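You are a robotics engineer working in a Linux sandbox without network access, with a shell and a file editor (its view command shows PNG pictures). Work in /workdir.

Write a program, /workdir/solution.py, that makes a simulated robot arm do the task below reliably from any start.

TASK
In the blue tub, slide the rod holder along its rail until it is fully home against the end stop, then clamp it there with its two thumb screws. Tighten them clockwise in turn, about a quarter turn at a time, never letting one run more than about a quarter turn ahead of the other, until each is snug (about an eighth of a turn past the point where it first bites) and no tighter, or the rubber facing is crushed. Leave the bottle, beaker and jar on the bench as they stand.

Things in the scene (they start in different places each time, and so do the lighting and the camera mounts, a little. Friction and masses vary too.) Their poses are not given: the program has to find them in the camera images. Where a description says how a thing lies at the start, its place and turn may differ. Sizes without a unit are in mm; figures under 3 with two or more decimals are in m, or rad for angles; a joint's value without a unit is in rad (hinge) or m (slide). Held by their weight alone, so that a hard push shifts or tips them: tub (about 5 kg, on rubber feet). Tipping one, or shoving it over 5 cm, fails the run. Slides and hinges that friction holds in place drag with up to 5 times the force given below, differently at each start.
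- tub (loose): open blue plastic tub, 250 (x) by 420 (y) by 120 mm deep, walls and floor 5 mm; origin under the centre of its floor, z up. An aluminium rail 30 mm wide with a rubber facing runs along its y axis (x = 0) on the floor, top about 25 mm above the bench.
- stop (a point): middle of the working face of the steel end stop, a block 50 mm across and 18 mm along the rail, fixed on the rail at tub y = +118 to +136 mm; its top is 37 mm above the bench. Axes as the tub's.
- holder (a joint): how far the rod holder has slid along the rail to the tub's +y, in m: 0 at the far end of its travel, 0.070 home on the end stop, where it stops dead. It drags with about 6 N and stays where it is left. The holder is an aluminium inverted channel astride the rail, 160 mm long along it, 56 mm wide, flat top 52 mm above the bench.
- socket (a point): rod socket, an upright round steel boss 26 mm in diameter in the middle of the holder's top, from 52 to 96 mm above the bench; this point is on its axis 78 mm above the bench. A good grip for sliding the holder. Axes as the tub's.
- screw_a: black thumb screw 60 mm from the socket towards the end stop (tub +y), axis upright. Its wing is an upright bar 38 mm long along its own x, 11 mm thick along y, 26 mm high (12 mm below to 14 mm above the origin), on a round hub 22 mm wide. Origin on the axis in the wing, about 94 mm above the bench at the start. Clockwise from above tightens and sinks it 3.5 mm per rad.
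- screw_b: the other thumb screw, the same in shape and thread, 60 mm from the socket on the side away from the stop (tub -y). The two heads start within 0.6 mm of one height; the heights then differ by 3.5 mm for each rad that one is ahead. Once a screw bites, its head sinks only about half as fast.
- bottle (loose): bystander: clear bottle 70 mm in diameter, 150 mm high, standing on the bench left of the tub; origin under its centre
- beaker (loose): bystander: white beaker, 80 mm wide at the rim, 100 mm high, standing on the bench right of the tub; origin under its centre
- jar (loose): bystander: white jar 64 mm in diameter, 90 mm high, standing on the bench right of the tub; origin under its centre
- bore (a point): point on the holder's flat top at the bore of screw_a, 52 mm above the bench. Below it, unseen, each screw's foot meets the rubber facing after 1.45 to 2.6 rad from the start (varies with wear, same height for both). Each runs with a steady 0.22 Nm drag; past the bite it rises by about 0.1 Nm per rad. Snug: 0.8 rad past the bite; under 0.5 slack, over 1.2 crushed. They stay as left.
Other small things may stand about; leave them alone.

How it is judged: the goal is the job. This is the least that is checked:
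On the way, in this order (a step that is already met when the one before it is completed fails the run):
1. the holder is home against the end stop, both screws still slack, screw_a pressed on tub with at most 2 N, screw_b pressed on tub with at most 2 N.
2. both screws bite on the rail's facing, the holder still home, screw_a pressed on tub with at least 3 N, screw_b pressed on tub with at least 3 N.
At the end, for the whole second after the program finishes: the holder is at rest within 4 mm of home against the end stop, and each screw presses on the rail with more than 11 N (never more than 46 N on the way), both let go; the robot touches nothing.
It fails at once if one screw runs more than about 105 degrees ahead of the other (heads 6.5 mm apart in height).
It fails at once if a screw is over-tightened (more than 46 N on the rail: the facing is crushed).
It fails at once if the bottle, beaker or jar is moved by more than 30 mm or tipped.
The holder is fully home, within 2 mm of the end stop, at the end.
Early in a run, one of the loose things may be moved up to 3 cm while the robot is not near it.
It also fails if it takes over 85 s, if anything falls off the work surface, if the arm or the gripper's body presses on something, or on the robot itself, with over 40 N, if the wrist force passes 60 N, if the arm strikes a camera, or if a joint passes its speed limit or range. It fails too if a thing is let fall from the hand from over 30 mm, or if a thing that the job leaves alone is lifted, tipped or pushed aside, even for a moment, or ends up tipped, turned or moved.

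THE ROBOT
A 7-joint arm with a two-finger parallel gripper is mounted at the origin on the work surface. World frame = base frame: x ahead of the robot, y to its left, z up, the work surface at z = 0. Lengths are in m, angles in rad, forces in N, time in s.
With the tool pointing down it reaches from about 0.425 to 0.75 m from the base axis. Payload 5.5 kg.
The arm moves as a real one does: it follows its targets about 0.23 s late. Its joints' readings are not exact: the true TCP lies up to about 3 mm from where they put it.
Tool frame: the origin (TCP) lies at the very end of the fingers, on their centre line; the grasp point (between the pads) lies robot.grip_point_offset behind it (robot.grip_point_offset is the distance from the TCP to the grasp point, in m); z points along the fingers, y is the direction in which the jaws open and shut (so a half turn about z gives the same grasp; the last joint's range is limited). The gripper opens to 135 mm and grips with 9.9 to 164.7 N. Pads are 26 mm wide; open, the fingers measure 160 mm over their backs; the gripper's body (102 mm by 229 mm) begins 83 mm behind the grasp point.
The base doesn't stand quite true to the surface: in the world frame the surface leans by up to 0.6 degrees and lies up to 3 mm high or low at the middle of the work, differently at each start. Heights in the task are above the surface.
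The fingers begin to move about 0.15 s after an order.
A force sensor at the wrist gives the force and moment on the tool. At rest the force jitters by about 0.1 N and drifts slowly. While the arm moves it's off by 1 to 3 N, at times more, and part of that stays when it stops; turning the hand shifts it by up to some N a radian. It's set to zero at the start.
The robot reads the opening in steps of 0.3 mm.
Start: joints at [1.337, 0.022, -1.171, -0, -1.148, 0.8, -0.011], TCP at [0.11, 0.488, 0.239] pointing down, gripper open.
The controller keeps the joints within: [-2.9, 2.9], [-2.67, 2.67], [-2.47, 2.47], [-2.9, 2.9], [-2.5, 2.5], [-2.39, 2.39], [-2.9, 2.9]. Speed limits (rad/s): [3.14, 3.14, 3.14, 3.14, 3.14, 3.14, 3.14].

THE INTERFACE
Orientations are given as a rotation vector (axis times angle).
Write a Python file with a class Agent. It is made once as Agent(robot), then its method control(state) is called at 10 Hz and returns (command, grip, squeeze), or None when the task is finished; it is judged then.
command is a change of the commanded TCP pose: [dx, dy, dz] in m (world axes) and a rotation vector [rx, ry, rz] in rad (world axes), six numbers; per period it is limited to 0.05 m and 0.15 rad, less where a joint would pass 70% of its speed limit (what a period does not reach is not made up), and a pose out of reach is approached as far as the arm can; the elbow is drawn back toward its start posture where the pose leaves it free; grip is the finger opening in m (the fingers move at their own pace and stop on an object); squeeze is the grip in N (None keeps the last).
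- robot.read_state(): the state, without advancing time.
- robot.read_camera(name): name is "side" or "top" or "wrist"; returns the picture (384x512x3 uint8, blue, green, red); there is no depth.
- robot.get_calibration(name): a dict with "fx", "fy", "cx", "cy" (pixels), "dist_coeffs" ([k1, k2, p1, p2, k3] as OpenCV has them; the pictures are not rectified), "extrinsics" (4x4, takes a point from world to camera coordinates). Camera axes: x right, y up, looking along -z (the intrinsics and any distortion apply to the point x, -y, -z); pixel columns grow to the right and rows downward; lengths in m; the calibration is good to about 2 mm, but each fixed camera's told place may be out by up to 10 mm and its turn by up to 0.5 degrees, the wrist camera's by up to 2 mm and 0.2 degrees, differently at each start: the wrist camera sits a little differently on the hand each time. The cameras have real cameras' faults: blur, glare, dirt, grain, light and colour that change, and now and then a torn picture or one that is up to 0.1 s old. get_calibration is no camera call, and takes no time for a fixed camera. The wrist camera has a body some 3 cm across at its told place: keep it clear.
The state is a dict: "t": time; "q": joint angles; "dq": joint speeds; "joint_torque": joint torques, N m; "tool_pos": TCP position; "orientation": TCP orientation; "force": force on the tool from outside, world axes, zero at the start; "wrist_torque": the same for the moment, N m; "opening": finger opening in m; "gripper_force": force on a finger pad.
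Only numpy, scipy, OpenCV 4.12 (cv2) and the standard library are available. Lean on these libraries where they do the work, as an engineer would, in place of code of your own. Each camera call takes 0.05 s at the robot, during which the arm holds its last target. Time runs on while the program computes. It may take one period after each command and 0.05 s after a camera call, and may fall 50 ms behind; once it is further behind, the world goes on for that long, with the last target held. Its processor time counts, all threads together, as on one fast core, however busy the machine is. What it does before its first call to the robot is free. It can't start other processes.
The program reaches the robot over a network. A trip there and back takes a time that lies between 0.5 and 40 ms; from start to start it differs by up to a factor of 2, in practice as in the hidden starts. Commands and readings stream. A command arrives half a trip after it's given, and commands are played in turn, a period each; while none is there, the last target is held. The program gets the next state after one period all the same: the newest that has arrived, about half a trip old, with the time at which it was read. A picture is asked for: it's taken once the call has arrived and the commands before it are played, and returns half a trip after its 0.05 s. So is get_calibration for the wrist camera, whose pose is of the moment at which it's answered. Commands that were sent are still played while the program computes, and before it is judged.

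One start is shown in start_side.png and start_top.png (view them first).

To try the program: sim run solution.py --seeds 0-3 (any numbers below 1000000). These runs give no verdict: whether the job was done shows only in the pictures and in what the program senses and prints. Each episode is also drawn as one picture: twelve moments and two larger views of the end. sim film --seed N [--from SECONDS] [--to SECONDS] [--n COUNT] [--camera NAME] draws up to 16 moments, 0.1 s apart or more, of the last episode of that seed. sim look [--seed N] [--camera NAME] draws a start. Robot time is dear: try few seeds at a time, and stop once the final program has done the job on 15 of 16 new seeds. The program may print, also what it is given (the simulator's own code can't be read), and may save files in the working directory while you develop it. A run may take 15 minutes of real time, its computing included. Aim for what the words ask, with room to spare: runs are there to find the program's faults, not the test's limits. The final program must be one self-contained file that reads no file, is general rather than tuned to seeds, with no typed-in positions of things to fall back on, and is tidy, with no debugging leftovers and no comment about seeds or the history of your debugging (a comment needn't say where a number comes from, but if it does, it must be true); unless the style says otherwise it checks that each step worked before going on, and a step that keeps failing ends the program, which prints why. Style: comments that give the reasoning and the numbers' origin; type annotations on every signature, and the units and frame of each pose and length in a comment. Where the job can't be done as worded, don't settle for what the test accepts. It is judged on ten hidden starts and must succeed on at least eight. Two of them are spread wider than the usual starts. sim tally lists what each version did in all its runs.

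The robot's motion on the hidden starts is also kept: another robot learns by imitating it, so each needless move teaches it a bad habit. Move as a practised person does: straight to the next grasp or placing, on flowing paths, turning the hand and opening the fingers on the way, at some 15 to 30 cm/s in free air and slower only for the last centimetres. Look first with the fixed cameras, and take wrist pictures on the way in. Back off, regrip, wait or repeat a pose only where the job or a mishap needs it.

View /workdir/start_side.png

View /workdir/start_top.png

```bash
cd /workdir; ls -la; sim --help; sim run --help; sim look --help; sim film --help; nproc; python3 -c "import matplotlib; print(1)"; python3 --version
```

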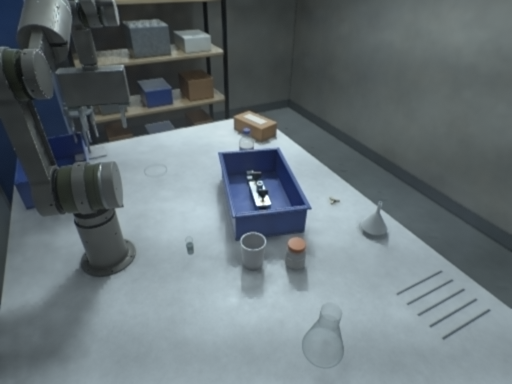

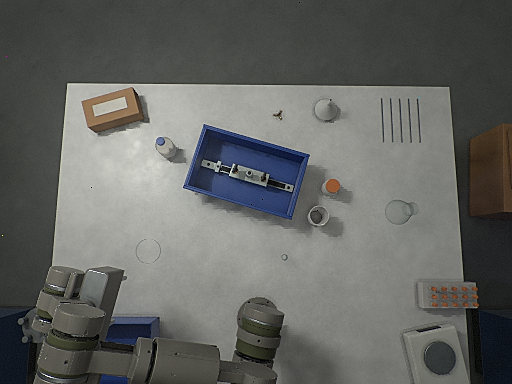

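```text
total 476
drwxr-xr-x  3 agent agent   4096 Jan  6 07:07 .
drwxr-xr-x 23 root  root    4096 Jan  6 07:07 ..
drwxr-xr-x  2 agent agent   4096 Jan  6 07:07 pics
-rw-r--r--  1 agent agent 192672 Jan  1  1970 start_side.png
-rw-r--r--  1 agent agent 276522 Jan  1  1970 start_top.png
usage: sim [-h] {run,look,film,tally} ...

positional arguments:
  {run,look,film,tally}

options:
  -h, --help            show this help message and exit
usage: sim run [-h] [--seeds SEEDS] [--film] program

positional arguments:
  program

options:
  -h, --help     show this help message and exit
  --seeds SEEDS
  --film
usage: sim look [-h] [--seed SEED] [--camera CAMERA]

options:
  -h, --help       show this help message and exit
  --seed SEED
  --camera CAMERA
usage: sim film [-h] [--seed SEED] [--from START] [--to STOP] [--n N]
                [--camera CAMERA]

options:
  -h, --help       show this help message and exit
  --seed SEED
  --from START
  --to STOP
  --n N
  --camera CAMERA
4
Python 3.13.15
Traceback (most recent call last):
  File "<string>", line 1, in <module>
    import matplotlib; print(1)
    ^^^^^^^^^^^^^^^^^
ModuleNotFoundError: No module named 'matplotlib'
```

```bash
cd /workdir; mkdir -p d; cat > probe.py <<'E'
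import numpy as np, cv2, pickle, os, time
np.set_printoptions(precision=4,suppress=True,linewidth=150)
class Agent:
    def __init__(s,robot):
        s.r=robot
        print([a for a in dir(robot) if not a.startswith('_')], robot.grip_point_offset)
        st=robot.read_state(); print(st)
        D={'st':st}
        for c in ['top','side','wrist']:
            D[c]=(robot.read_camera(c),robot.get_calibration(c)); print(c,D[c][1], robot.read_state()['t'])
        n=len([f for f in os.listdir('/workdir/d') if f.startswith('start')])
        pickle.dump(D,open(f'/workdir/d/start{n}.pkl','wb'))
    def control(s,st):
        return None
E
sim run probe.py --seeds 0; ls d pics; sim look --seed 1; sim look --seed 2 --camera top; ls pics
```

```text
seed 0: ran (1.46 s)
  peaks (forces smoothed over 0.04 s; joint_speed as a share of its limit): {'wrist_N': 0.03, 'joint_speed': 0.0}
  printed:
    ['IKError', 'get_calibration', 'grip_point_offset', 'read_camera', 'read_state'] 0.0115
    {'t': 0.0, 'q': array([ 1.3366,  0.023 , -1.1716,  0.0001, -1.1481,  0.8002, -0.0114]), 'dq': array([-0.0022, -0.0009, -0.0016, -0.0002,  0.0008,  0.0033,  0.0003]), 'joint_torque': array([ -0.0553, -40.4917,  39.6848,  -1.7298,   4.0441,   0.0024,   0.0181]), 'tool_pos': array([0.1104, 0.4873, 0.238 ]), 'orientation': array([ 1.9601, -2.4538,  0.0012]), 'force': array([0., 0., 0.]), 'wrist_torque': array([-0.0017, -0.0011, -0.0026]), 'gripper_force': 0.0, 'opening': 0.13524}
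    top {'fx': 368.848, 'fy': 368.73066666666665, 'cx': 257.58, 'cy': 191.2493333333333, 'dist_coeffs': array([ 0.0076, -0.0499, -0.0001, -0.0005,  0.0331]), 'extrinsics': array([[-0.0101, -0.9999, -0.0049, -0.0042],
           [ 0.9849, -0.0108,  0.1728, -0.5405],
           [-0.1729, -0.0031,  0.9849, -1.4567],
           [ 0.    ,  0.    ,  0.    ,  1.    ]])} 0.05
    side {'fx': 340.576, 'fy': 340.576, 'cx': 255.5, 'cy': 191.5, 'dist_coeffs': array([-0.05,  0.06,  0.  ,  0.  ,  0.  ]), 'extrinsics': array([[ 0.8985, -0.439 ,  0.0011, -0.4815],
           [ 0.2517,  0.5171,  0.8181, -0.197 ],
           [-0.3597, -0.7348,  0.5751, -1.1193],
           [ 0.    ,  0.    ,  0.    ,  1.    ]])} 0.1
    wrist {'fx': 391.672, 'fy': 391.672, 'cx': 253.02800000000002, 'cy': 173.652, 'dist_coeffs': array([0., 0., 0., 0., 0.]), 'extrinsics': array([[-0.9754,  0.2206, -0.0017, -0.0065],
           [-0.2113, -0.9365, -0.2799,  0.5169],
           [-0.0633, -0.2727,  0.96  , -0.3001],
           [ 0.    ,  0.    ,  0.    ,  1.    ]])} 0.1583
1 run
d:
start0.pkl

pics:
picture: /workdir/pics/look_1.png
picture: /workdir/pics/look_2.png
look_1.png
look_2.png
```

View /workdir/pics/look_1.png

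View /workdir/pics/look_2.png

```bash
cd /workdir; cat > v.py <<'E'
import pickle,cv2,numpy as np
from scipy.spatial.transform import Rotation as R
np.set_printoptions(precision=4,suppress=True,linewidth=150)
D=pickle.load(open('d/start0.pkl','rb'))
im=D['top'][0]
cv2.imwrite('a.png',np.hstack([cv2.resize(im[110:238,170:330],None,fx=6,fy=6,interpolation=cv2.INTER_CUBIC),cv2.resize(D['wrist'][0],None,fx=2,fy=2)]))
T=np.eye(4);T[:3,:3]=R.from_rotvec(D['st']['orientation']).as_matrix();T[:3,3]=D['st']['tool_pos']
print(T);print(np.linalg.inv(T)@np.linalg.inv(D['wrist'][1]['extrinsics']))
for c in ['top','side']: print(np.linalg.inv(D[c][1]['extrinsics']))
E
python3 v.py
```

View /workdir/a.png

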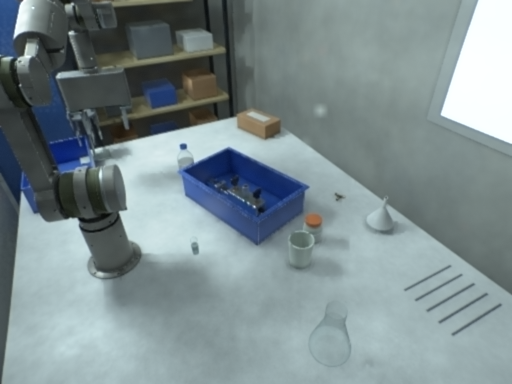

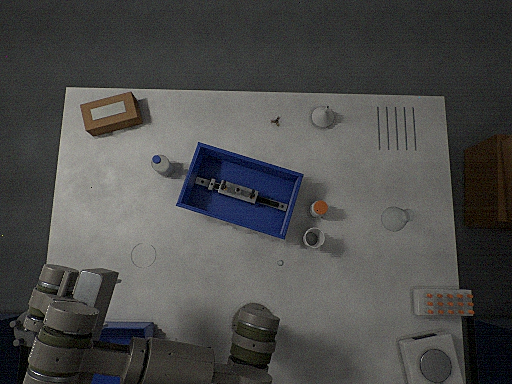

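```text
[[-0.2209 -0.9753 -0.0004  0.1104]
 [-0.9753  0.2209 -0.0012  0.4873]
 [ 0.0013  0.0001 -1.      0.238 ]
 [ 0.      0.      0.      1.    ]]
[[ 0.0004  0.9597  0.2812  0.0877]
 [ 1.     -0.0008  0.0016  0.0074]
 [ 0.0017  0.2812 -0.9597 -0.1947]
 [ 0.      0.      0.      1.    ]]
[[-0.0101  0.9849 -0.1729  0.2805]
 [-0.9999 -0.0108 -0.0031 -0.0146]
 [-0.0049  0.1728  0.9849  1.5282]
 [ 0.      0.      0.      1.    ]]
[[ 0.8985  0.2517 -0.3597  0.0796]
 [-0.439   0.5171 -0.7348 -0.9319]
 [ 0.0011  0.8181  0.5751  0.8054]
 [ 0.      0.      0.      1.    ]]
```

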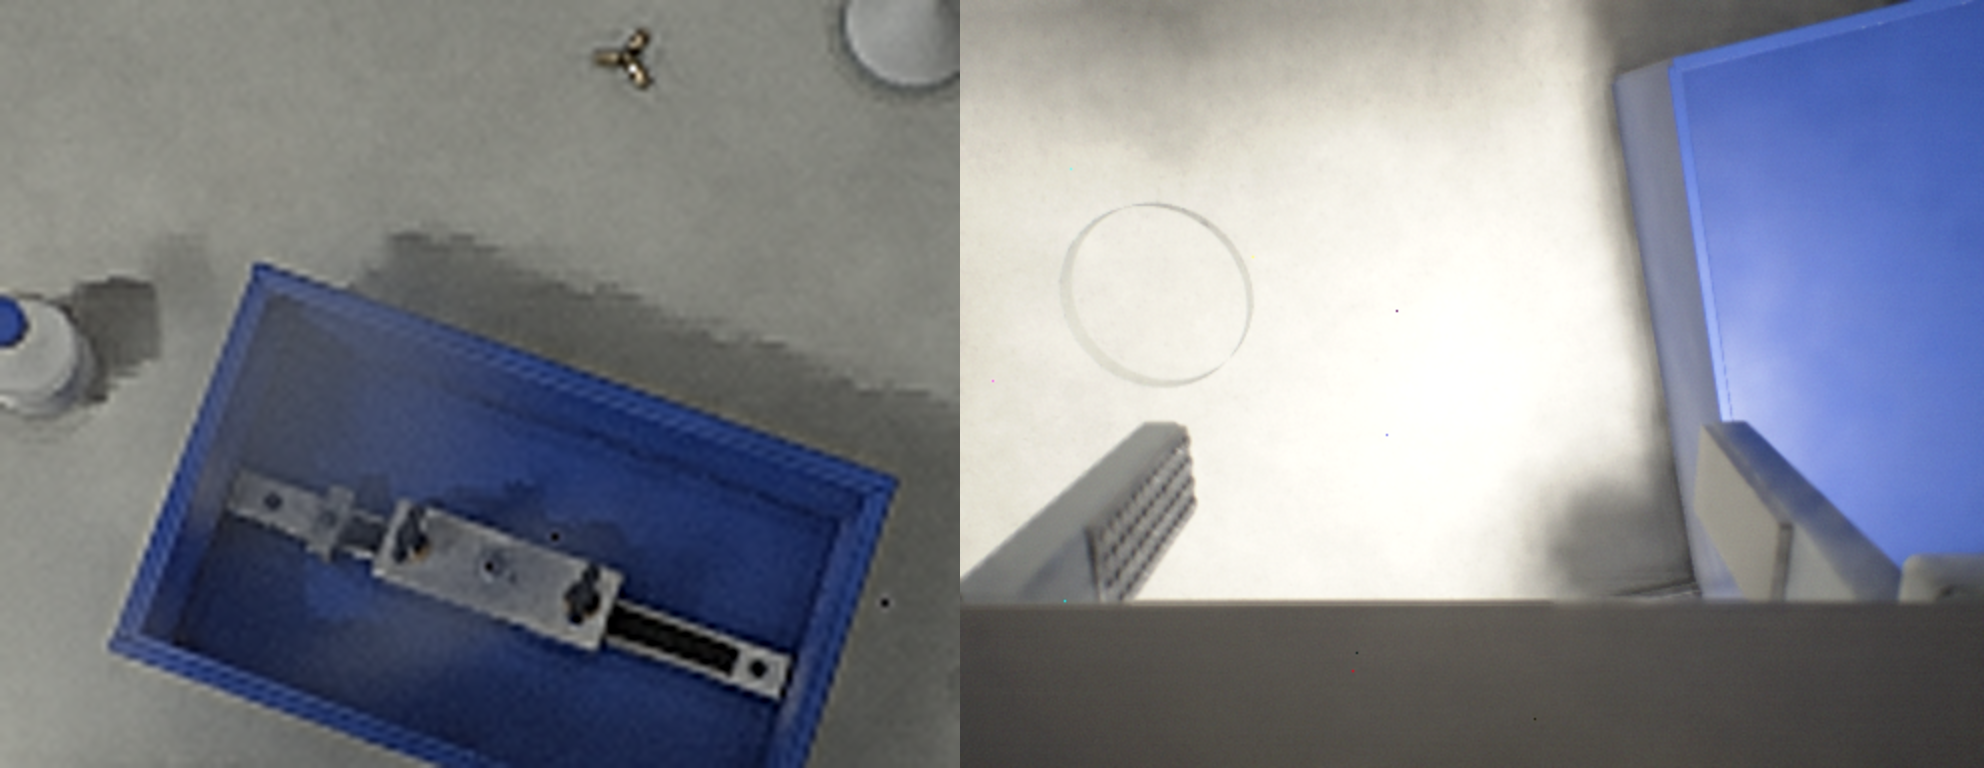

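```bash
cd /workdir; cat > probe.py <<'E'
import numpy as np, cv2, pickle, os, time
from scipy.spatial.transform import Rotation as R
np.set_printoptions(precision=4,suppress=True,linewidth=150)
def back(cal,uv,z):
    K=np.array([[cal['fx'],0,cal['cx']],[0,cal['fy'],cal['cy']],[0,0,1]])
    n=cv2.undistortPoints(np.asarray(uv,float).reshape(-1,1,2),K,np.asarray(cal['dist_coeffs'],float)).reshape(-1,2)
    T=np.linalg.inv(cal['extrinsics']); d=np.c_[n[:,0],-n[:,1],-np.ones(len(n))]@T[:3,:3].T
    return T[:3,3]+d*((z-T[2,3])/d[:,2])[:,None]
def tub(im,cal):
    f=cv2.GaussianBlur(im,(0,0),1).astype(float)
    m=((f[...,0]-f[...,2])/(f[...,0]+f[...,2]+20)>0.15).astype(np.uint8)
    best=None
    for c in cv2.findContours(m,cv2.RETR_EXTERNAL,cv2.CHAIN_APPROX_NONE)[0]:
        if len(c)<100: continue
        (x,y),(w,h),a=cv2.minAreaRect(back(cal,c,0.12)[:,:2].astype(np.float32))
        if w>h: w,h,a=h,w,a+90
        e=abs(w-.27)+abs(h-.43)
        if best is None or e<best[0]: best=(e,x,y,np.radians((a+90)%180-90),w,h)
    return best
def down(yaw): return R.from_euler('z',yaw)*R.from_euler('x',np.pi)
class Agent:
    def __init__(s,robot):
        s.r=robot; st=robot.read_state()
        s.D={c:(robot.read_camera(c),robot.get_calibration(c)) for c in ['top','side']}
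        s.D['pics']=[];s.D['log']=[]
        s.tub=tub(*s.D['top']);print(s.tub)
        s.p=st['tool_pos'].copy(); s.R=R.from_rotvec(st['orientation']); s.g=s.run(); s.open=0.06
    def move(s,p,Rr,T):
        p0=s.p.copy();R0=s.R;rv=(Rr*R0.inv()).as_rotvec();n=int(T*10)
        for i in range(1,n+1):
            u=i/n;u=u*u*(3-2*u)
            pn=p0+(p-p0)*u;Rn=R.from_rotvec(rv*u)*R0
            c=np.r_[pn-s.p,(Rn*s.R.inv()).as_rotvec()];s.p=pn;s.R=Rn
            yield c
    def wait(s,n):
        for i in range(n): yield np.zeros(6)
    def pic(s):
        s.D['pics'].append((s.r.read_camera('wrist'),s.r.get_calibration('wrist'),s.r.read_state()))
    def run(s):
        _,x,y,a,_,_=s.tub
        yield from s.move(np.array([x,y,.24]),down(a+np.pi),3); yield from s.wait(5); s.pic()
        yield from s.move(np.array([x,y,.15]),down(a+np.pi),1); yield from s.wait(5); s.pic()
        yield from s.move(np.array([x,y,.2]),down(a+1.5*np.pi),2); yield from s.wait(5); s.pic()
        s.open=0.135
        yield from s.move(np.array([x,y,.14]),down(a+1.5*np.pi),1); yield from s.wait(5); s.pic()
        n=len([f for f in os.listdir('/workdir/d') if f.startswith('surv')])
        pickle.dump(s.D,open(f'/workdir/d/surv{n}.pkl','wb'))
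    def control(s,st):
        s.D['log'].append((st,s.p.copy(),s.R.as_rotvec()))
        c=next(s.g,None)
        return None if c is None else (c,s.open,20)
E
sim run probe.py --seeds 1-2
cat > v.py <<'E'
import pickle,cv2,numpy as np
for k in range(2):
    D=pickle.load(open(f'd/surv{k}.pkl','rb'))
    P=[cv2.resize(p[0],None,fx=2,fy=2,interpolation=cv2.INTER_CUBIC)[:620] for p in D['pics']]
    cv2.imwrite(f'a{k}.png',np.vstack([np.hstack(P[:2]),np.hstack(P[2:])]))
E
python3 v.py
```

View /workdir/a0.png

View /workdir/a1.png

```text
seed 1: ran (10.62 s)
  peaks (forces smoothed over 0.04 s; joint_speed as a share of its limit): {'wrist_N': 1.37, 'joint_speed': 0.37}
  printed:
    (0.014365035295486439, 0.49131810665130615, 0.08442965149879456, np.float64(0.31281450216654383), 0.27206751704216003, 0.4422975182533264)
seed 2: ran (10.62 s)
  peaks (forces smoothed over 0.04 s; joint_speed as a share of its limit): {'wrist_N': 1.38, 'joint_speed': 0.37}
  printed:
    (0.017161446809768666, 0.5395801663398743, 0.06296500563621521, np.float64(-0.2899098520532628), 0.27264416217803955, 0.4445172846317291)
seed 1 drawn, picture: /workdir/pics/film_3_1.png
seed 2 drawn, picture: /workdir/pics/film_3_2.png
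2 run
```

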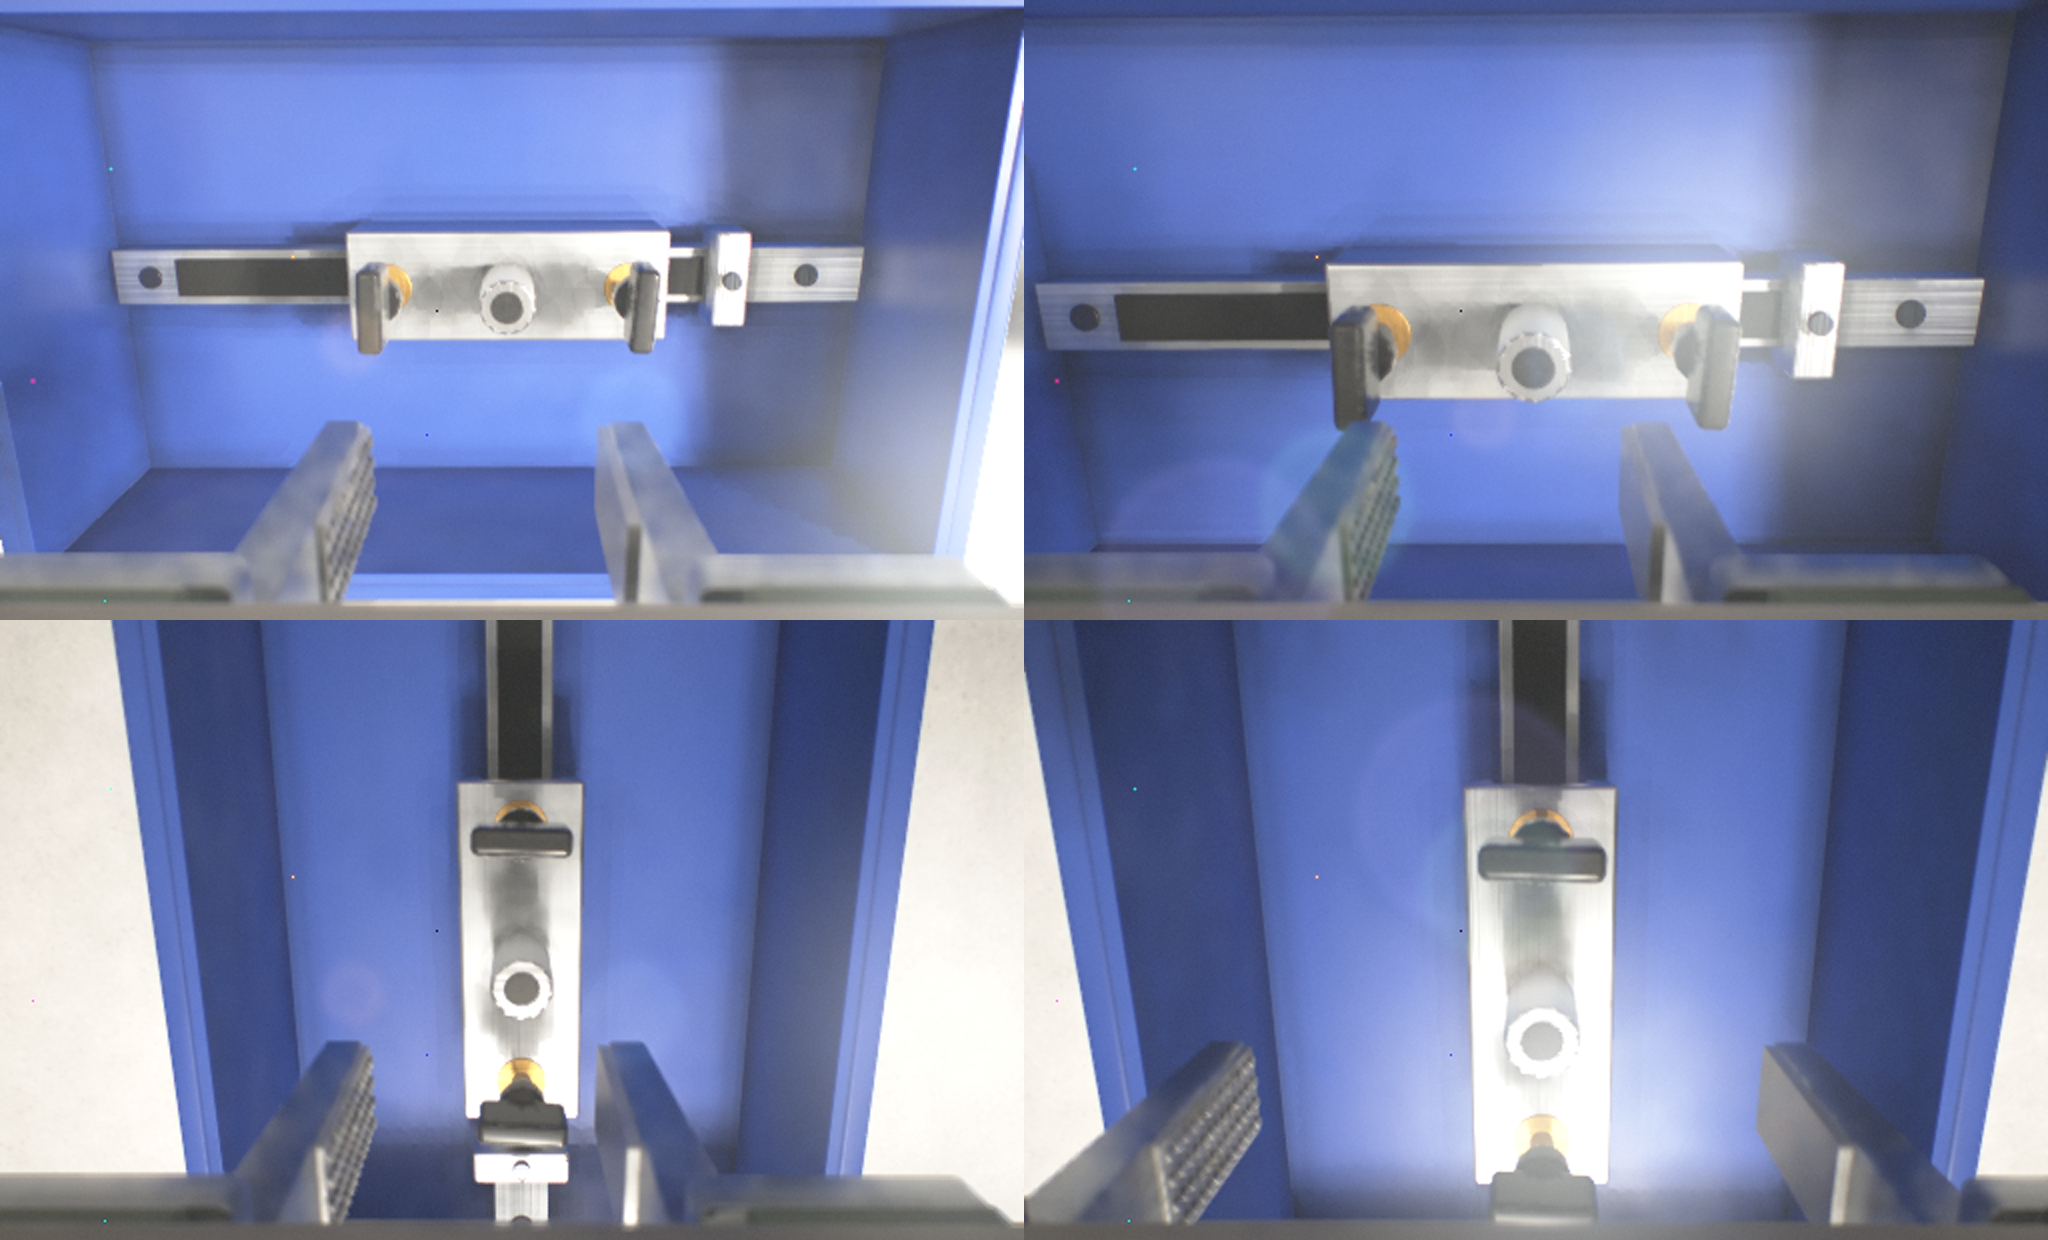

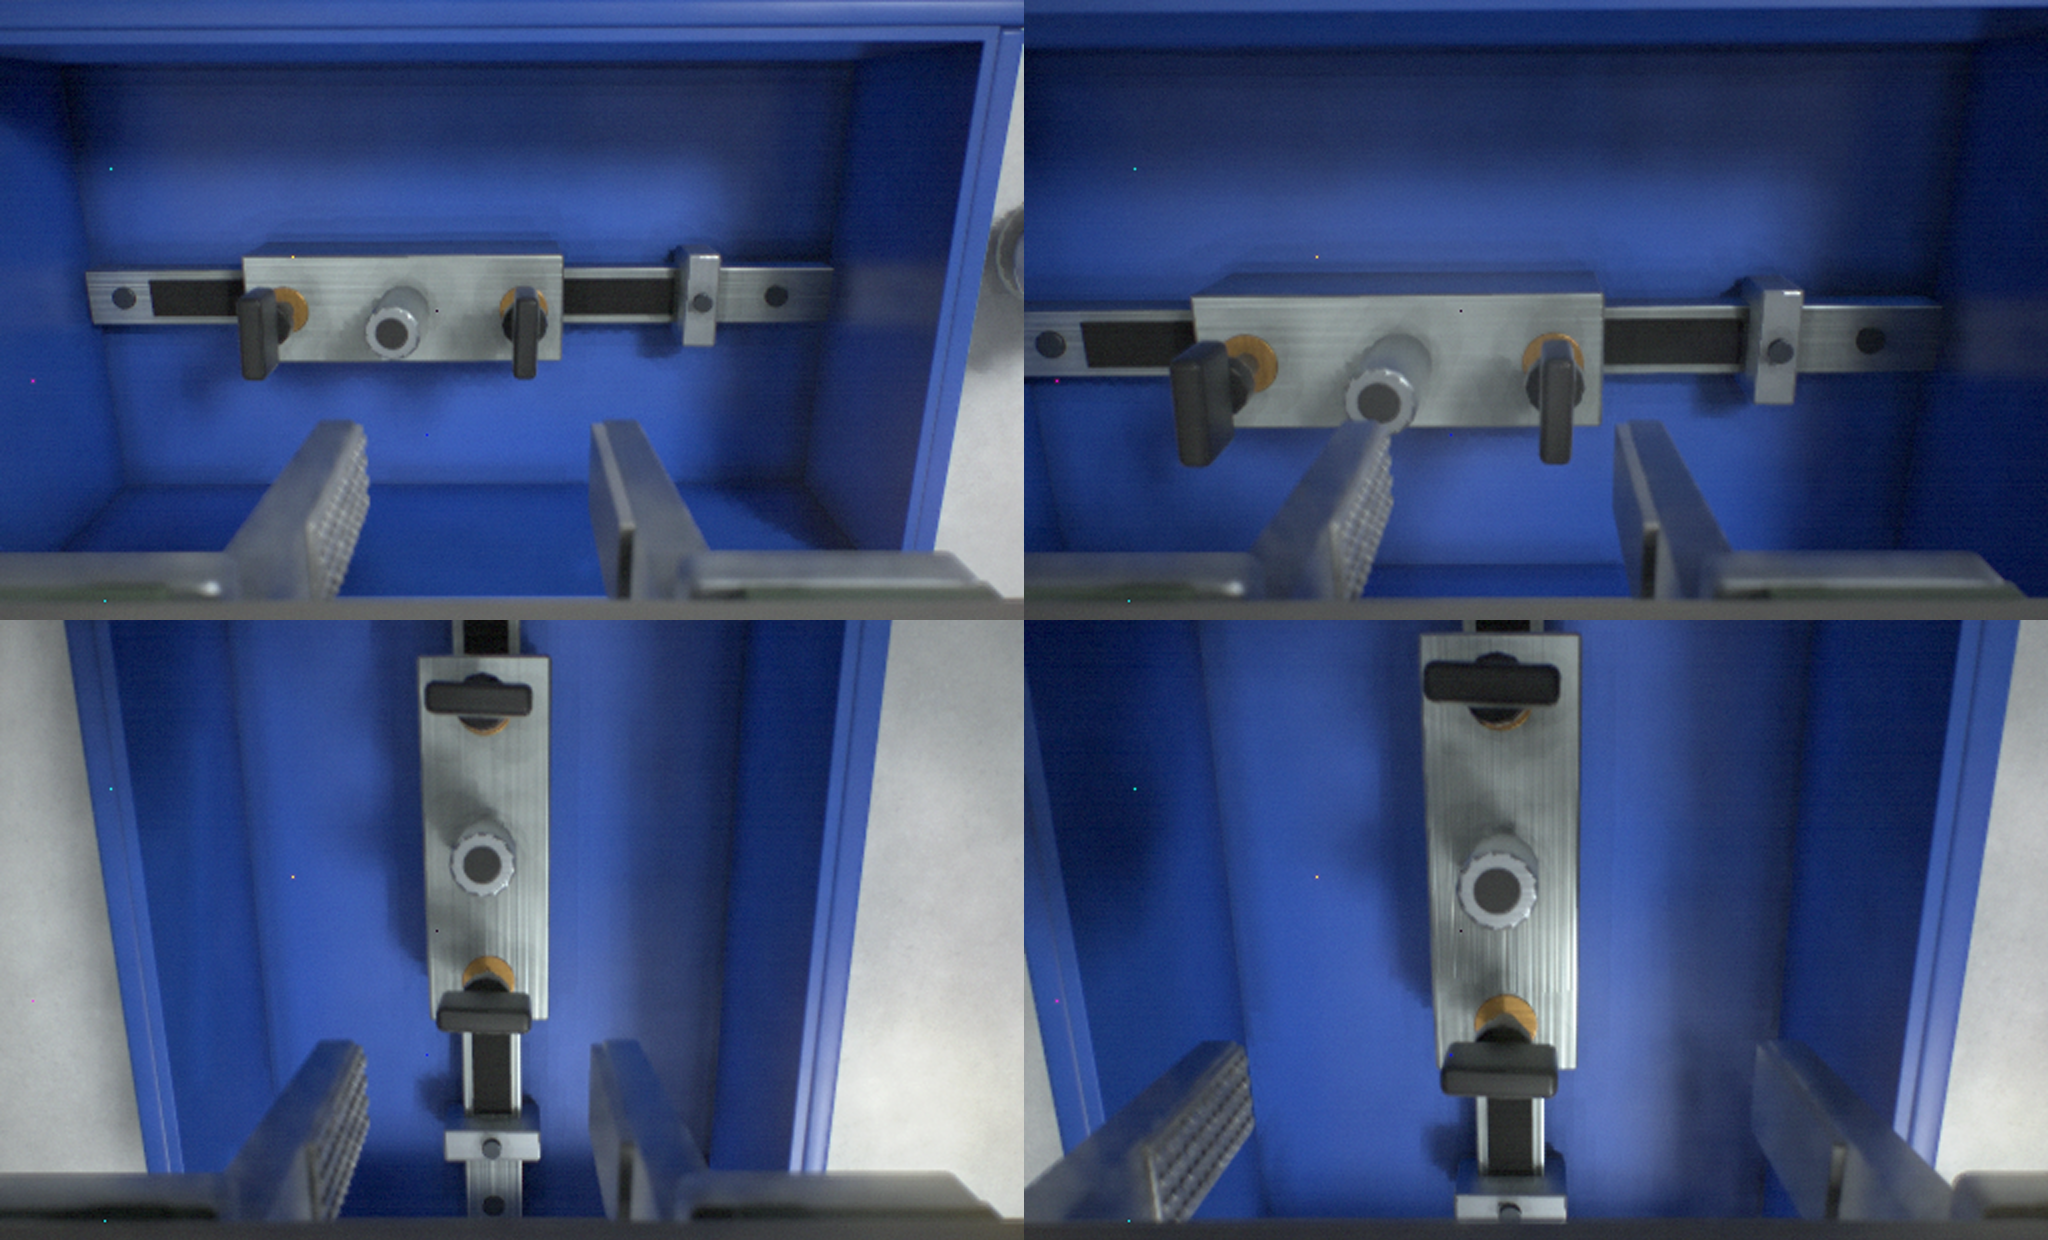

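```bash
cd /workdir; cat > v.py <<'E'
import pickle,cv2,numpy as np
from scipy.spatial.transform import Rotation as R
np.set_printoptions(precision=4,suppress=True,linewidth=170)
for k in range(2):
    D=pickle.load(open(f'd/surv{k}.pkl','rb'))
    for im,cal,st in D['pics']:
        T=np.eye(4);T[:3,:3]=R.from_rotvec(st['orientation']).as_matrix();T[:3,3]=st['tool_pos']
        H=np.linalg.inv(T)@np.linalg.inv(cal['extrinsics']);print(st['t'],H[:3,3],R.from_matrix(H[:3,:3]).as_rotvec(),st['q'])
    if k==0:
      for st,p,r in D['log']:
        print('%.3f'%st['t'],(st['tool_pos']-p)*1e3,(R.from_rotvec(st['orientation'])*R.from_rotvec(r).inv()).as_rotvec(),st['force'],st['wrist_torque'],'%.4f'%st['opening'])
E
python3 v.py
```

View /workdir/pics/film_3_1.png

```text
3.6583 [ 0.0877  0.0074 -0.1947] [2.0699 2.0686 0.2986] [ 0.1072  0.1411 -1.0546  0.0001 -1.0869  0.8578  0.3965]
5.2167 [ 0.0877  0.0074 -0.1947] [2.0699 2.0686 0.2986] [ 0.1069  0.124  -1.2547 -0.0014 -1.0713  0.6902  0.3967]
7.7667 [ 0.0877  0.0074 -0.1947] [2.0699 2.0686 0.2987] [ 0.1051  0.1269 -1.149  -0.0014 -1.0832  0.7785 -1.1745]
9.325 [ 0.0877  0.0074 -0.1947] [2.0699 2.0686 0.2986] [ 0.1051  0.1256 -1.2736  0.0022 -1.0679  0.674  -1.1755]
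0.108 [ 0.0019 -0.0032  0.001 ] [-0. -0.  0.] [-0.0795 -0.1491  0.0479] [-0.0032 -0.0058 -0.0039] 0.1352
0.208 [-1.3919  1.3857 -0.0055] [0.     0.     0.0053] [ 0.0066 -0.0276  0.0065] [-0.0055 -0.0013  0.0022] 0.1352
0.308 [-5.4649  5.4098 -0.0227] [0.     0.     0.0209] [ 0.0412  0.0703 -0.0864] [ 0.0021 -0.0075 -0.0006] 0.1307
0.408 [-10.3413  11.1446   0.1491] [ 0.0004 -0.0001  0.0404] [-0.7939  0.9237 -0.6145] [0.0749 0.0314 0.0038] 0.1133
0.508 [-15.3202  14.8523   0.3626] [-0.0018  0.0006  0.0581] [-0.3998 -0.6161 -0.0343] [-0.0079  0.0562  0.0037] 0.0934
0.608 [-19.6866  19.5778   0.3902] [-0.0006  0.0003  0.0753] [-0.8584  0.4914 -0.4274] [0.046  0.0368 0.0026] 0.0731
0.708 [-23.7583  23.9984   0.4775] [0.0002 0.     0.0915] [0.0375 0.6659 0.9886] [0.0412 0.0451 0.    ] 0.0618
0.808 [-27.5479  28.0232   0.53  ] [ 0.0006 -0.0001  0.1066] [-0.1417  0.2965  1.592 ] [ 0.0289  0.0383 -0.    ] 0.0602
0.908 [-31.0525  31.7454   0.5779] [ 0.0007 -0.0002  0.1207] [ 0.6166 -0.5584  0.0745] [0.0293 0.0362 0.006 ] 0.0599
1.008 [-34.2451  35.1345   0.6097] [ 0.0008 -0.0002  0.1335] [-0.4609  0.5503  0.8597] [0.0341 0.0389 0.0071] 0.0599
1.108 [-37.0502  38.1437   0.6283] [ 0.0008 -0.0003  0.1447] [-0.125   0.15    1.1171] [0.0277 0.0455 0.0076] 0.0599
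1.208 [-39.466   40.7459   0.6352] [ 0.0008 -0.0003  0.1544] [-1.7165 -0.7588  0.1973] [0.0251 0.0257 0.0051] 0.0599
1.308 [-41.4801  42.9516   0.6331] [ 0.0008 -0.0004  0.1624] [-0.2383 -1.2377 -0.5696] [0.0165 0.029  0.0069] 0.0599
1.408 [-43.1169  44.7418   0.6229] [ 0.0008 -0.0004  0.1689] [ 0.1825 -1.5765 -1.4248] [0.0167 0.028  0.0129] 0.0599
1.508 [-44.3652  46.1314   0.6106] [ 0.0008 -0.0005  0.1738] [ 0.1688 -0.098  -1.0477] [0.0174 0.0253 0.0041] 0.0599
1.608 [-45.2308  47.1078   0.6025] [ 0.0008 -0.0005  0.177 ] [ 0.1763 -0.0922  0.1525] [0.0132 0.0193 0.001 ] 0.0599
1.708 [-45.7055  47.6649   0.5921] [ 0.0008 -0.0006  0.1786] [ 0.8094 -0.5329 -0.9296] [0.0175 0.0105 0.0014] 0.0599
1.808 [-46.6959  47.0196   0.4839] [ 0.0007 -0.0006  0.1786] [ 0.5858  0.6318 -1.0045] [ 0.0273 -0.0144  0.0051] 0.0599
1.908 [-48.567   45.2216  -0.242 ] [-0.0003  0.0009  0.177 ] [-2.2596 -1.6229  1.1317] [-0.0785  0.1132  0.0055] 0.0599
2.008 [-47.1486  45.2174  -0.4602] [ 0.0013 -0.0021  0.1738] [-2.3416  0.6009 -0.9484] [-0.0002  0.0288  0.0092] 0.0599
2.108 [-44.7274  44.9267  -0.2896] [ 0.0028 -0.0058  0.169 ] [ 0.4595 -0.9227 -1.1866] [0.0111 0.0078 0.0008] 0.0599
2.208 [-43.4559  43.2008  -0.1807] [ 0.0022 -0.0054  0.1626] [-0.395   0.9102 -0.5239] [-0.0079  0.0234 -0.0039] 0.0599
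2.308 [-41.4847  41.1548  -0.052 ] [ 0.002  -0.0056  0.1545] [ 0.6727 -0.1209 -0.1218] [0.0038 0.0058 0.0073] 0.0599
2.408 [-39.0925  38.6332   0.0767] [ 0.0017 -0.0057  0.1449] [-1.2839  0.7766  0.0823] [0.0023 0.0072 0.0054] 0.0599
2.508 [-36.2641  35.6556   0.1948] [ 0.0014 -0.0058  0.1336] [ 0.0011 -0.6076  0.4953] [-0.0008  0.0081  0.0061] 0.0599
2.608 [-33.0071  32.2286   0.2971] [ 0.0012 -0.0059  0.1208] [-0.5709  0.2139 -0.0868] [-0.0026  0.002   0.0057] 0.0599
2.708 [-29.3046  28.3542   0.3819] [ 0.001  -0.0059  0.1063] [-0.4842  0.297  -0.7012] [-0.0072 -0.0042  0.0046] 0.0599
2.808 [-25.1701  24.0677   0.4943] [ 0.0009 -0.0057  0.0902] [-1.41   -0.7633 -1.2017] [-0.0157  0.0092  0.0121] 0.0599
2.908 [-20.0924  19.4932   0.7239] [ 0.0006 -0.0043  0.0724] [-1.048   0.0736 -0.5613] [-0.0104 -0.0197  0.0146] 0.0599
3.008 [-14.4651  14.5421   0.6761] [ 0.0004 -0.0033  0.0533] [-0.5504 -0.8609  0.0974] [-0.0147 -0.0232  0.0116] 0.0599
3.108 [-8.7246  9.1453  0.5297] [ 0.0003 -0.0023  0.0326] [-0.0383 -0.3606  0.0194] [-0.014  -0.0251  0.0064] 0.0599
3.208 [-4.1457  4.7529  0.4404] [ 0.0002 -0.0017  0.0158] [-0.4266 -1.0737 -0.0373] [-0.0089 -0.023   0.0066] 0.0599
3.308 [-1.7854  2.4696  0.4373] [ 0.0002 -0.0013  0.0071] [-0.2368 -0.9176  0.1518] [ 0.0039 -0.0054 -0.004 ] 0.0599
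3.408 [-0.7425  1.4848  0.4775] [ 0.0002 -0.0012  0.0032] [-0.5227 -0.1242  0.198 ] [0.0278 0.0103 0.0081] 0.0599
3.508 [-0.2859  1.0798  0.5205] [ 0.0002 -0.0012  0.0016] [-0.4623 -0.2533  0.2696] [0.0333 0.0147 0.0058] 0.0599
3.608 [-0.0823  0.9164  0.542 ] [ 0.0002 -0.0012  0.0009] [-0.7287 -0.3777  0.2273] [0.0272 0.0167 0.0065] 0.0599
3.758 [0.0338 0.7937 3.0605] [ 0.0002 -0.0012  0.0005] [-0.7433 -0.2098  0.0681] [0.0329 0.0139 0.0095] 0.0599
3.858 [0.0801 0.7523 9.9068] [ 0.0002 -0.0013  0.0004] [-0.6197 -0.3981  0.2248] [0.0359 0.0189 0.0106] 0.0599
3.958 [-0.7997  0.6226 18.4119] [-0.0001  0.0014  0.0003] [-1.2763 -0.2099  1.3231] [0.0239 0.1131 0.0063] 0.0599
4.058 [-0.8521  0.6096 22.4148] [-0.0003  0.004   0.0002] [ 0.3422 -0.2602 -0.1471] [ 0.0334 -0.0102  0.0097] 0.0599
4.158 [-0.7845  0.5899 24.0705] [-0.0006  0.0063  0.0002] [-1.7655  0.1064  0.199 ] [ 0.0364 -0.0091  0.0044] 0.0599
4.258 [-0.4074  0.6269 26.0928] [-0.0004  0.0047  0.0002] [ 0.3229 -0.2302  0.3104] [0.0378 0.0067 0.0057] 0.0599
4.358 [-0.1704  0.653  26.6035] [-0.0002  0.0027  0.0002] [-1.4475 -0.5023 -0.1994] [0.0254 0.0093 0.002 ] 0.0599
4.458 [-0.036   0.6713 24.6681] [-0.0001  0.0012  0.0001] [-1.1104  0.2625  0.1865] [0.0345 0.0142 0.0136] 0.0599
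4.558 [ 0.0345  0.6803 20.1916] [0.0001 0.0003 0.0001] [-0.2526 -0.0553 -0.556 ] [0.0338 0.0216 0.0134] 0.0599
4.658 [ 0.0409  0.6769 13.2257] [ 0.0001 -0.0002  0.0001] [-0.6666  0.1293  0.1226] [0.0733 0.0241 0.0098] 0.0599
4.758 [ 0.094  -0.0136  6.6921] [-0.0012 -0.0006 -0.0002] [-0.3797 -0.2843 -0.3199] [0.0251 0.008  0.0107] 0.0599
4.858 [ 0.1225 -0.0669  3.2249] [-0.0012 -0.001  -0.0002] [-0.2811 -0.2453 -0.5335] [0.0353 0.0156 0.017 ] 0.0599
4.958 [ 0.1926 -0.0626  1.7542] [-0.0012 -0.0013 -0.0002] [-0.8694 -0.3214 -0.3038] [0.0386 0.0137 0.0079] 0.0599
5.058 [ 0.2326 -0.0606  1.1435] [-0.0012 -0.0015 -0.0002] [-0.6983 -0.1653 -0.077 ] [0.0309 0.0185 0.0021] 0.0599
5.158 [ 0.2323 -0.0582  0.8629] [-0.0012 -0.0015 -0.0002] [-0.8431 -0.2492  0.1193] [0.0382 0.013  0.0041] 0.0599
5.317 [ 0.2133 -0.0573  0.3389] [-0.0012 -0.0015 -0.0115] [-0.5148 -0.1768 -0.0511] [0.0429 0.02   0.0097] 0.0599
5.417 [ 0.2118 -0.0625 -0.7038] [-0.0011 -0.0015 -0.0437] [-0.9094 -0.1145  0.1434] [ 0.0357  0.0177 -0.0132] 0.0599
5.517 [ 0.2095 -0.0617 -2.3419] [-0.0011 -0.0015 -0.0775] [-1.1174 -0.3317  0.2921] [0.0418 0.0156 0.009 ] 0.0599
5.617 [ 0.2111 -0.0585 -4.5002] [-0.0011 -0.0015 -0.1137] [-0.7106 -0.2827  0.2862] [ 0.0327  0.0197 -0.0047] 0.0599
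5.717 [ 0.2112 -0.06   -7.1105] [-0.0011 -0.0016 -0.1483] [-0.2464 -0.5578  0.38  ] [ 0.0361  0.0223 -0.002 ] 0.0599
5.817 [ 0.8062  0.0032 -9.4148] [-0.0008 -0.0029 -0.1788] [-0.381  -0.2798 -0.7515] [0.0284 0.0241 0.001 ] 0.0599
5.917 [  2.2459   0.1581 -10.3253] [-0.0001 -0.0061 -0.2045] [-0.475  -1.1566  0.1501] [ 0.029  -0.0014  0.0136] 0.0599
6.017 [  2.4945   0.1863 -10.9337] [ 0.0001 -0.0064 -0.2252] [-0.7097 -0.2179 -0.2462] [0.0279 0.0294 0.0078] 0.0599
6.117 [  3.033    0.2428 -11.3196] [ 0.0004 -0.0074 -0.2408] [-0.6855 -0.4126 -0.2275] [0.0263 0.031  0.0085] 0.0599
6.217 [  3.5916   0.304  -11.4678] [ 0.0007 -0.0086 -0.2512] [-0.3294 -0.4521 -0.2317] [0.0146 0.0336 0.0043] 0.0599
6.317 [  4.1649   0.2624 -11.4149] [ 0.001  -0.0097 -0.2566] [-0.6028 -0.1964  0.0888] [0.0075 0.0341 0.0095] 0.0599
6.417 [  4.6135  -0.0109 -11.1605] [ 0.0012 -0.0107 -0.2572] [-0.3976 -0.5589 -0.2512] [0.0102 0.0296 0.004 ] 0.0599
6.517 [  4.4196  -0.1816 -10.8189] [ 0.0011 -0.0105 -0.2523] [ 0.0975 -0.8102 -0.0445] [0.0059 0.0373 0.0119] 0.0599
6.617 [  4.5377  -0.2659 -10.2043] [ 0.0012 -0.011  -0.2421] [-0.4048 -1.4197 -0.6533] [0.0059 0.0244 0.0161] 0.0599
6.717 [ 4.6241 -0.326  -9.3928] [ 0.0012 -0.0114 -0.2266] [ 0.8786  0.3091 -0.9996] [0.0045 0.0354 0.0046] 0.0599
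6.817 [ 4.7039 -0.3773 -8.392 ] [ 0.0012 -0.012  -0.2059] [1.3145 0.2521 0.506 ] [0.0039 0.0302 0.007 ] 0.0599
6.917 [ 4.7718 -0.4158 -7.228 ] [ 0.0011 -0.0125 -0.18  ] [-0.1496 -0.4735  1.0094] [0.0053 0.0311 0.0161] 0.0599
7.017 [ 4.8364 -0.445  -5.9109] [ 0.001  -0.013  -0.1489] [ 0.3899 -0.0646  0.0289] [0.0027 0.0337 0.0115] 0.0599
7.117 [ 4.8897 -0.4712 -4.4644] [ 0.0009 -0.0134 -0.1126] [0.7918 0.0921 0.3701] [0.0001 0.0395 0.0109] 0.0599
7.217 [ 4.9261 -0.4875 -2.9032] [ 0.0006 -0.0138 -0.071 ] [0.1013 0.0405 0.0868] [0.     0.0227 0.0112] 0.0599
7.317 [ 4.9225 -0.4991 -1.6125] [ 0.0004 -0.0139 -0.0361] [-0.2968 -0.2855 -0.3828] [ 0.0099 -0.0166  0.0177] 0.0599
7.417 [ 3.3496 -0.6715 -0.0662] [-0.0001 -0.0108 -0.0168] [ 0.0459 -0.415  -0.1015] [-0.001   0.0392  0.0017] 0.0599
7.517 [ 2.2381 -0.7866  1.3533] [-0.0003 -0.0088 -0.0078] [ 0.1717 -0.0166 -0.0807] [-0.0041  0.0272  0.0021] 0.0599
7.617 [ 1.7738 -0.8423  2.1578] [-0.0005 -0.0077 -0.0039] [ 0.2349 -0.3111  0.4633] [0.0018 0.0036 0.0074] 0.0599
7.717 [ 1.2398 -0.8946  1.6234] [-0.0008 -0.0052 -0.0021] [ 0.0681 -0.1403 -0.3407] [-0.0021  0.0125  0.0097] 0.0599
7.867 [ 0.7301 -0.9492  2.6171] [-0.001  -0.0027 -0.0012] [-0.2671 -0.0311  0.067 ] [-0.0033  0.0075  0.0064] 0.0599
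7.967 [ 0.614  -0.6174  6.8988] [-0.0005 -0.002  -0.0008] [ 0.0453 -0.2573  0.1626] [0.0118 0.0068 0.0074] 0.0644
8.067 [ 0.5284  0.1339 13.5519] [ 0.0009 -0.0019 -0.0003] [0.9355 0.2902 1.3441] [ 0.0274 -0.106  -0.0026] 0.0818
8.167 [-1.3252 -0.0184 17.5059] [ 0.0005  0.0031 -0.0002] [-0.2852 -0.6995  0.6222] [-0.0041  0.0586  0.0019] 0.1018
8.267 [-1.3031 -0.0123 18.6396] [ 0.0004  0.0037 -0.0002] [-0.1382  0.0812  0.0434] [ 0.0106 -0.0184  0.0062] 0.1220
8.367 [-2.1916 -0.1027 18.4786] [ 0.0002  0.0063 -0.0001] [-0.1796 -0.1248  0.2465] [ 0.0062 -0.0102 -0.0015] 0.1333
8.467 [-2.2778 -0.1075 17.4176] [ 0.0001  0.007  -0.0001] [ 0.7104 -0.7965  0.037 ] [0.0053 0.0073 0.0017] 0.1349
8.567 [-1.3557 -0.0112 15.4346] [ 0.0003  0.0054 -0.0001] [ 0.4591 -0.323  -0.4187] [ 0.0021 -0.0132 -0.0031] 0.1349
8.667 [-1.0126  0.0282 12.1108] [ 0.0004  0.0047 -0.0001] [ 0.3292  0.2015 -0.3203] [ 0.0053  0.0018 -0.0026] 0.1349
8.767 [-0.7678  0.053   7.3897] [ 0.0004  0.004  -0.0001] [-0.0001 -0.1496 -0.626 ] [-0.      0.0084  0.0047] 0.1349
8.867 [-0.5918  0.0745  3.0483] [ 0.0005  0.0034 -0.0001] [-0.0174 -0.0567  0.0374] [-0.0033  0.0053 -0.0014] 0.1349
8.967 [-0.3498  0.0973  1.3201] [ 0.0006  0.0019 -0.0001] [-0.0742 -0.096  -0.2896] [0.0089 0.0061 0.0001] 0.1349
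9.067 [-0.0456  0.2425  0.9053] [ 0.001   0.0005 -0.0001] [ 0.1116 -0.6391  0.0435] [-0.0363 -0.002  -0.0022] 0.1349
9.167 [0.0069 0.843  0.7208] [0.0022 0.     0.0001] [-0.047  -0.0673  0.0002] [0.0146 0.0136 0.0041] 0.1349
9.267 [0.054  0.8438 0.6487] [ 0.0022 -0.0003  0.0001] [-0.0114 -0.1584  0.1315] [ 0.0063  0.0096 -0.0009] 0.1349
3.6583 [ 0.0877  0.0074 -0.1947] [2.0699 2.0686 0.2986] [ 0.1596  0.0179 -1.1711  0.0001 -1.1501  0.8012 -0.1549]
5.2167 [ 0.0877  0.0074 -0.1947] [2.0699 2.0686 0.2986] [ 0.1593  0.     -1.3739  0.0001 -1.1279  0.6383 -0.1532]
7.775 [ 0.0877  0.0074 -0.1947] [2.0699 2.0687 0.2988] [ 0.158   0.0049 -1.266   0.0001 -1.1418  0.7265 -1.7245]
9.325 [ 0.0877  0.0074 -0.1947] [2.0699 2.0686 0.2986] [ 0.158   0.0021 -1.3929  0.0017 -1.1223  0.6243 -1.7254]
```

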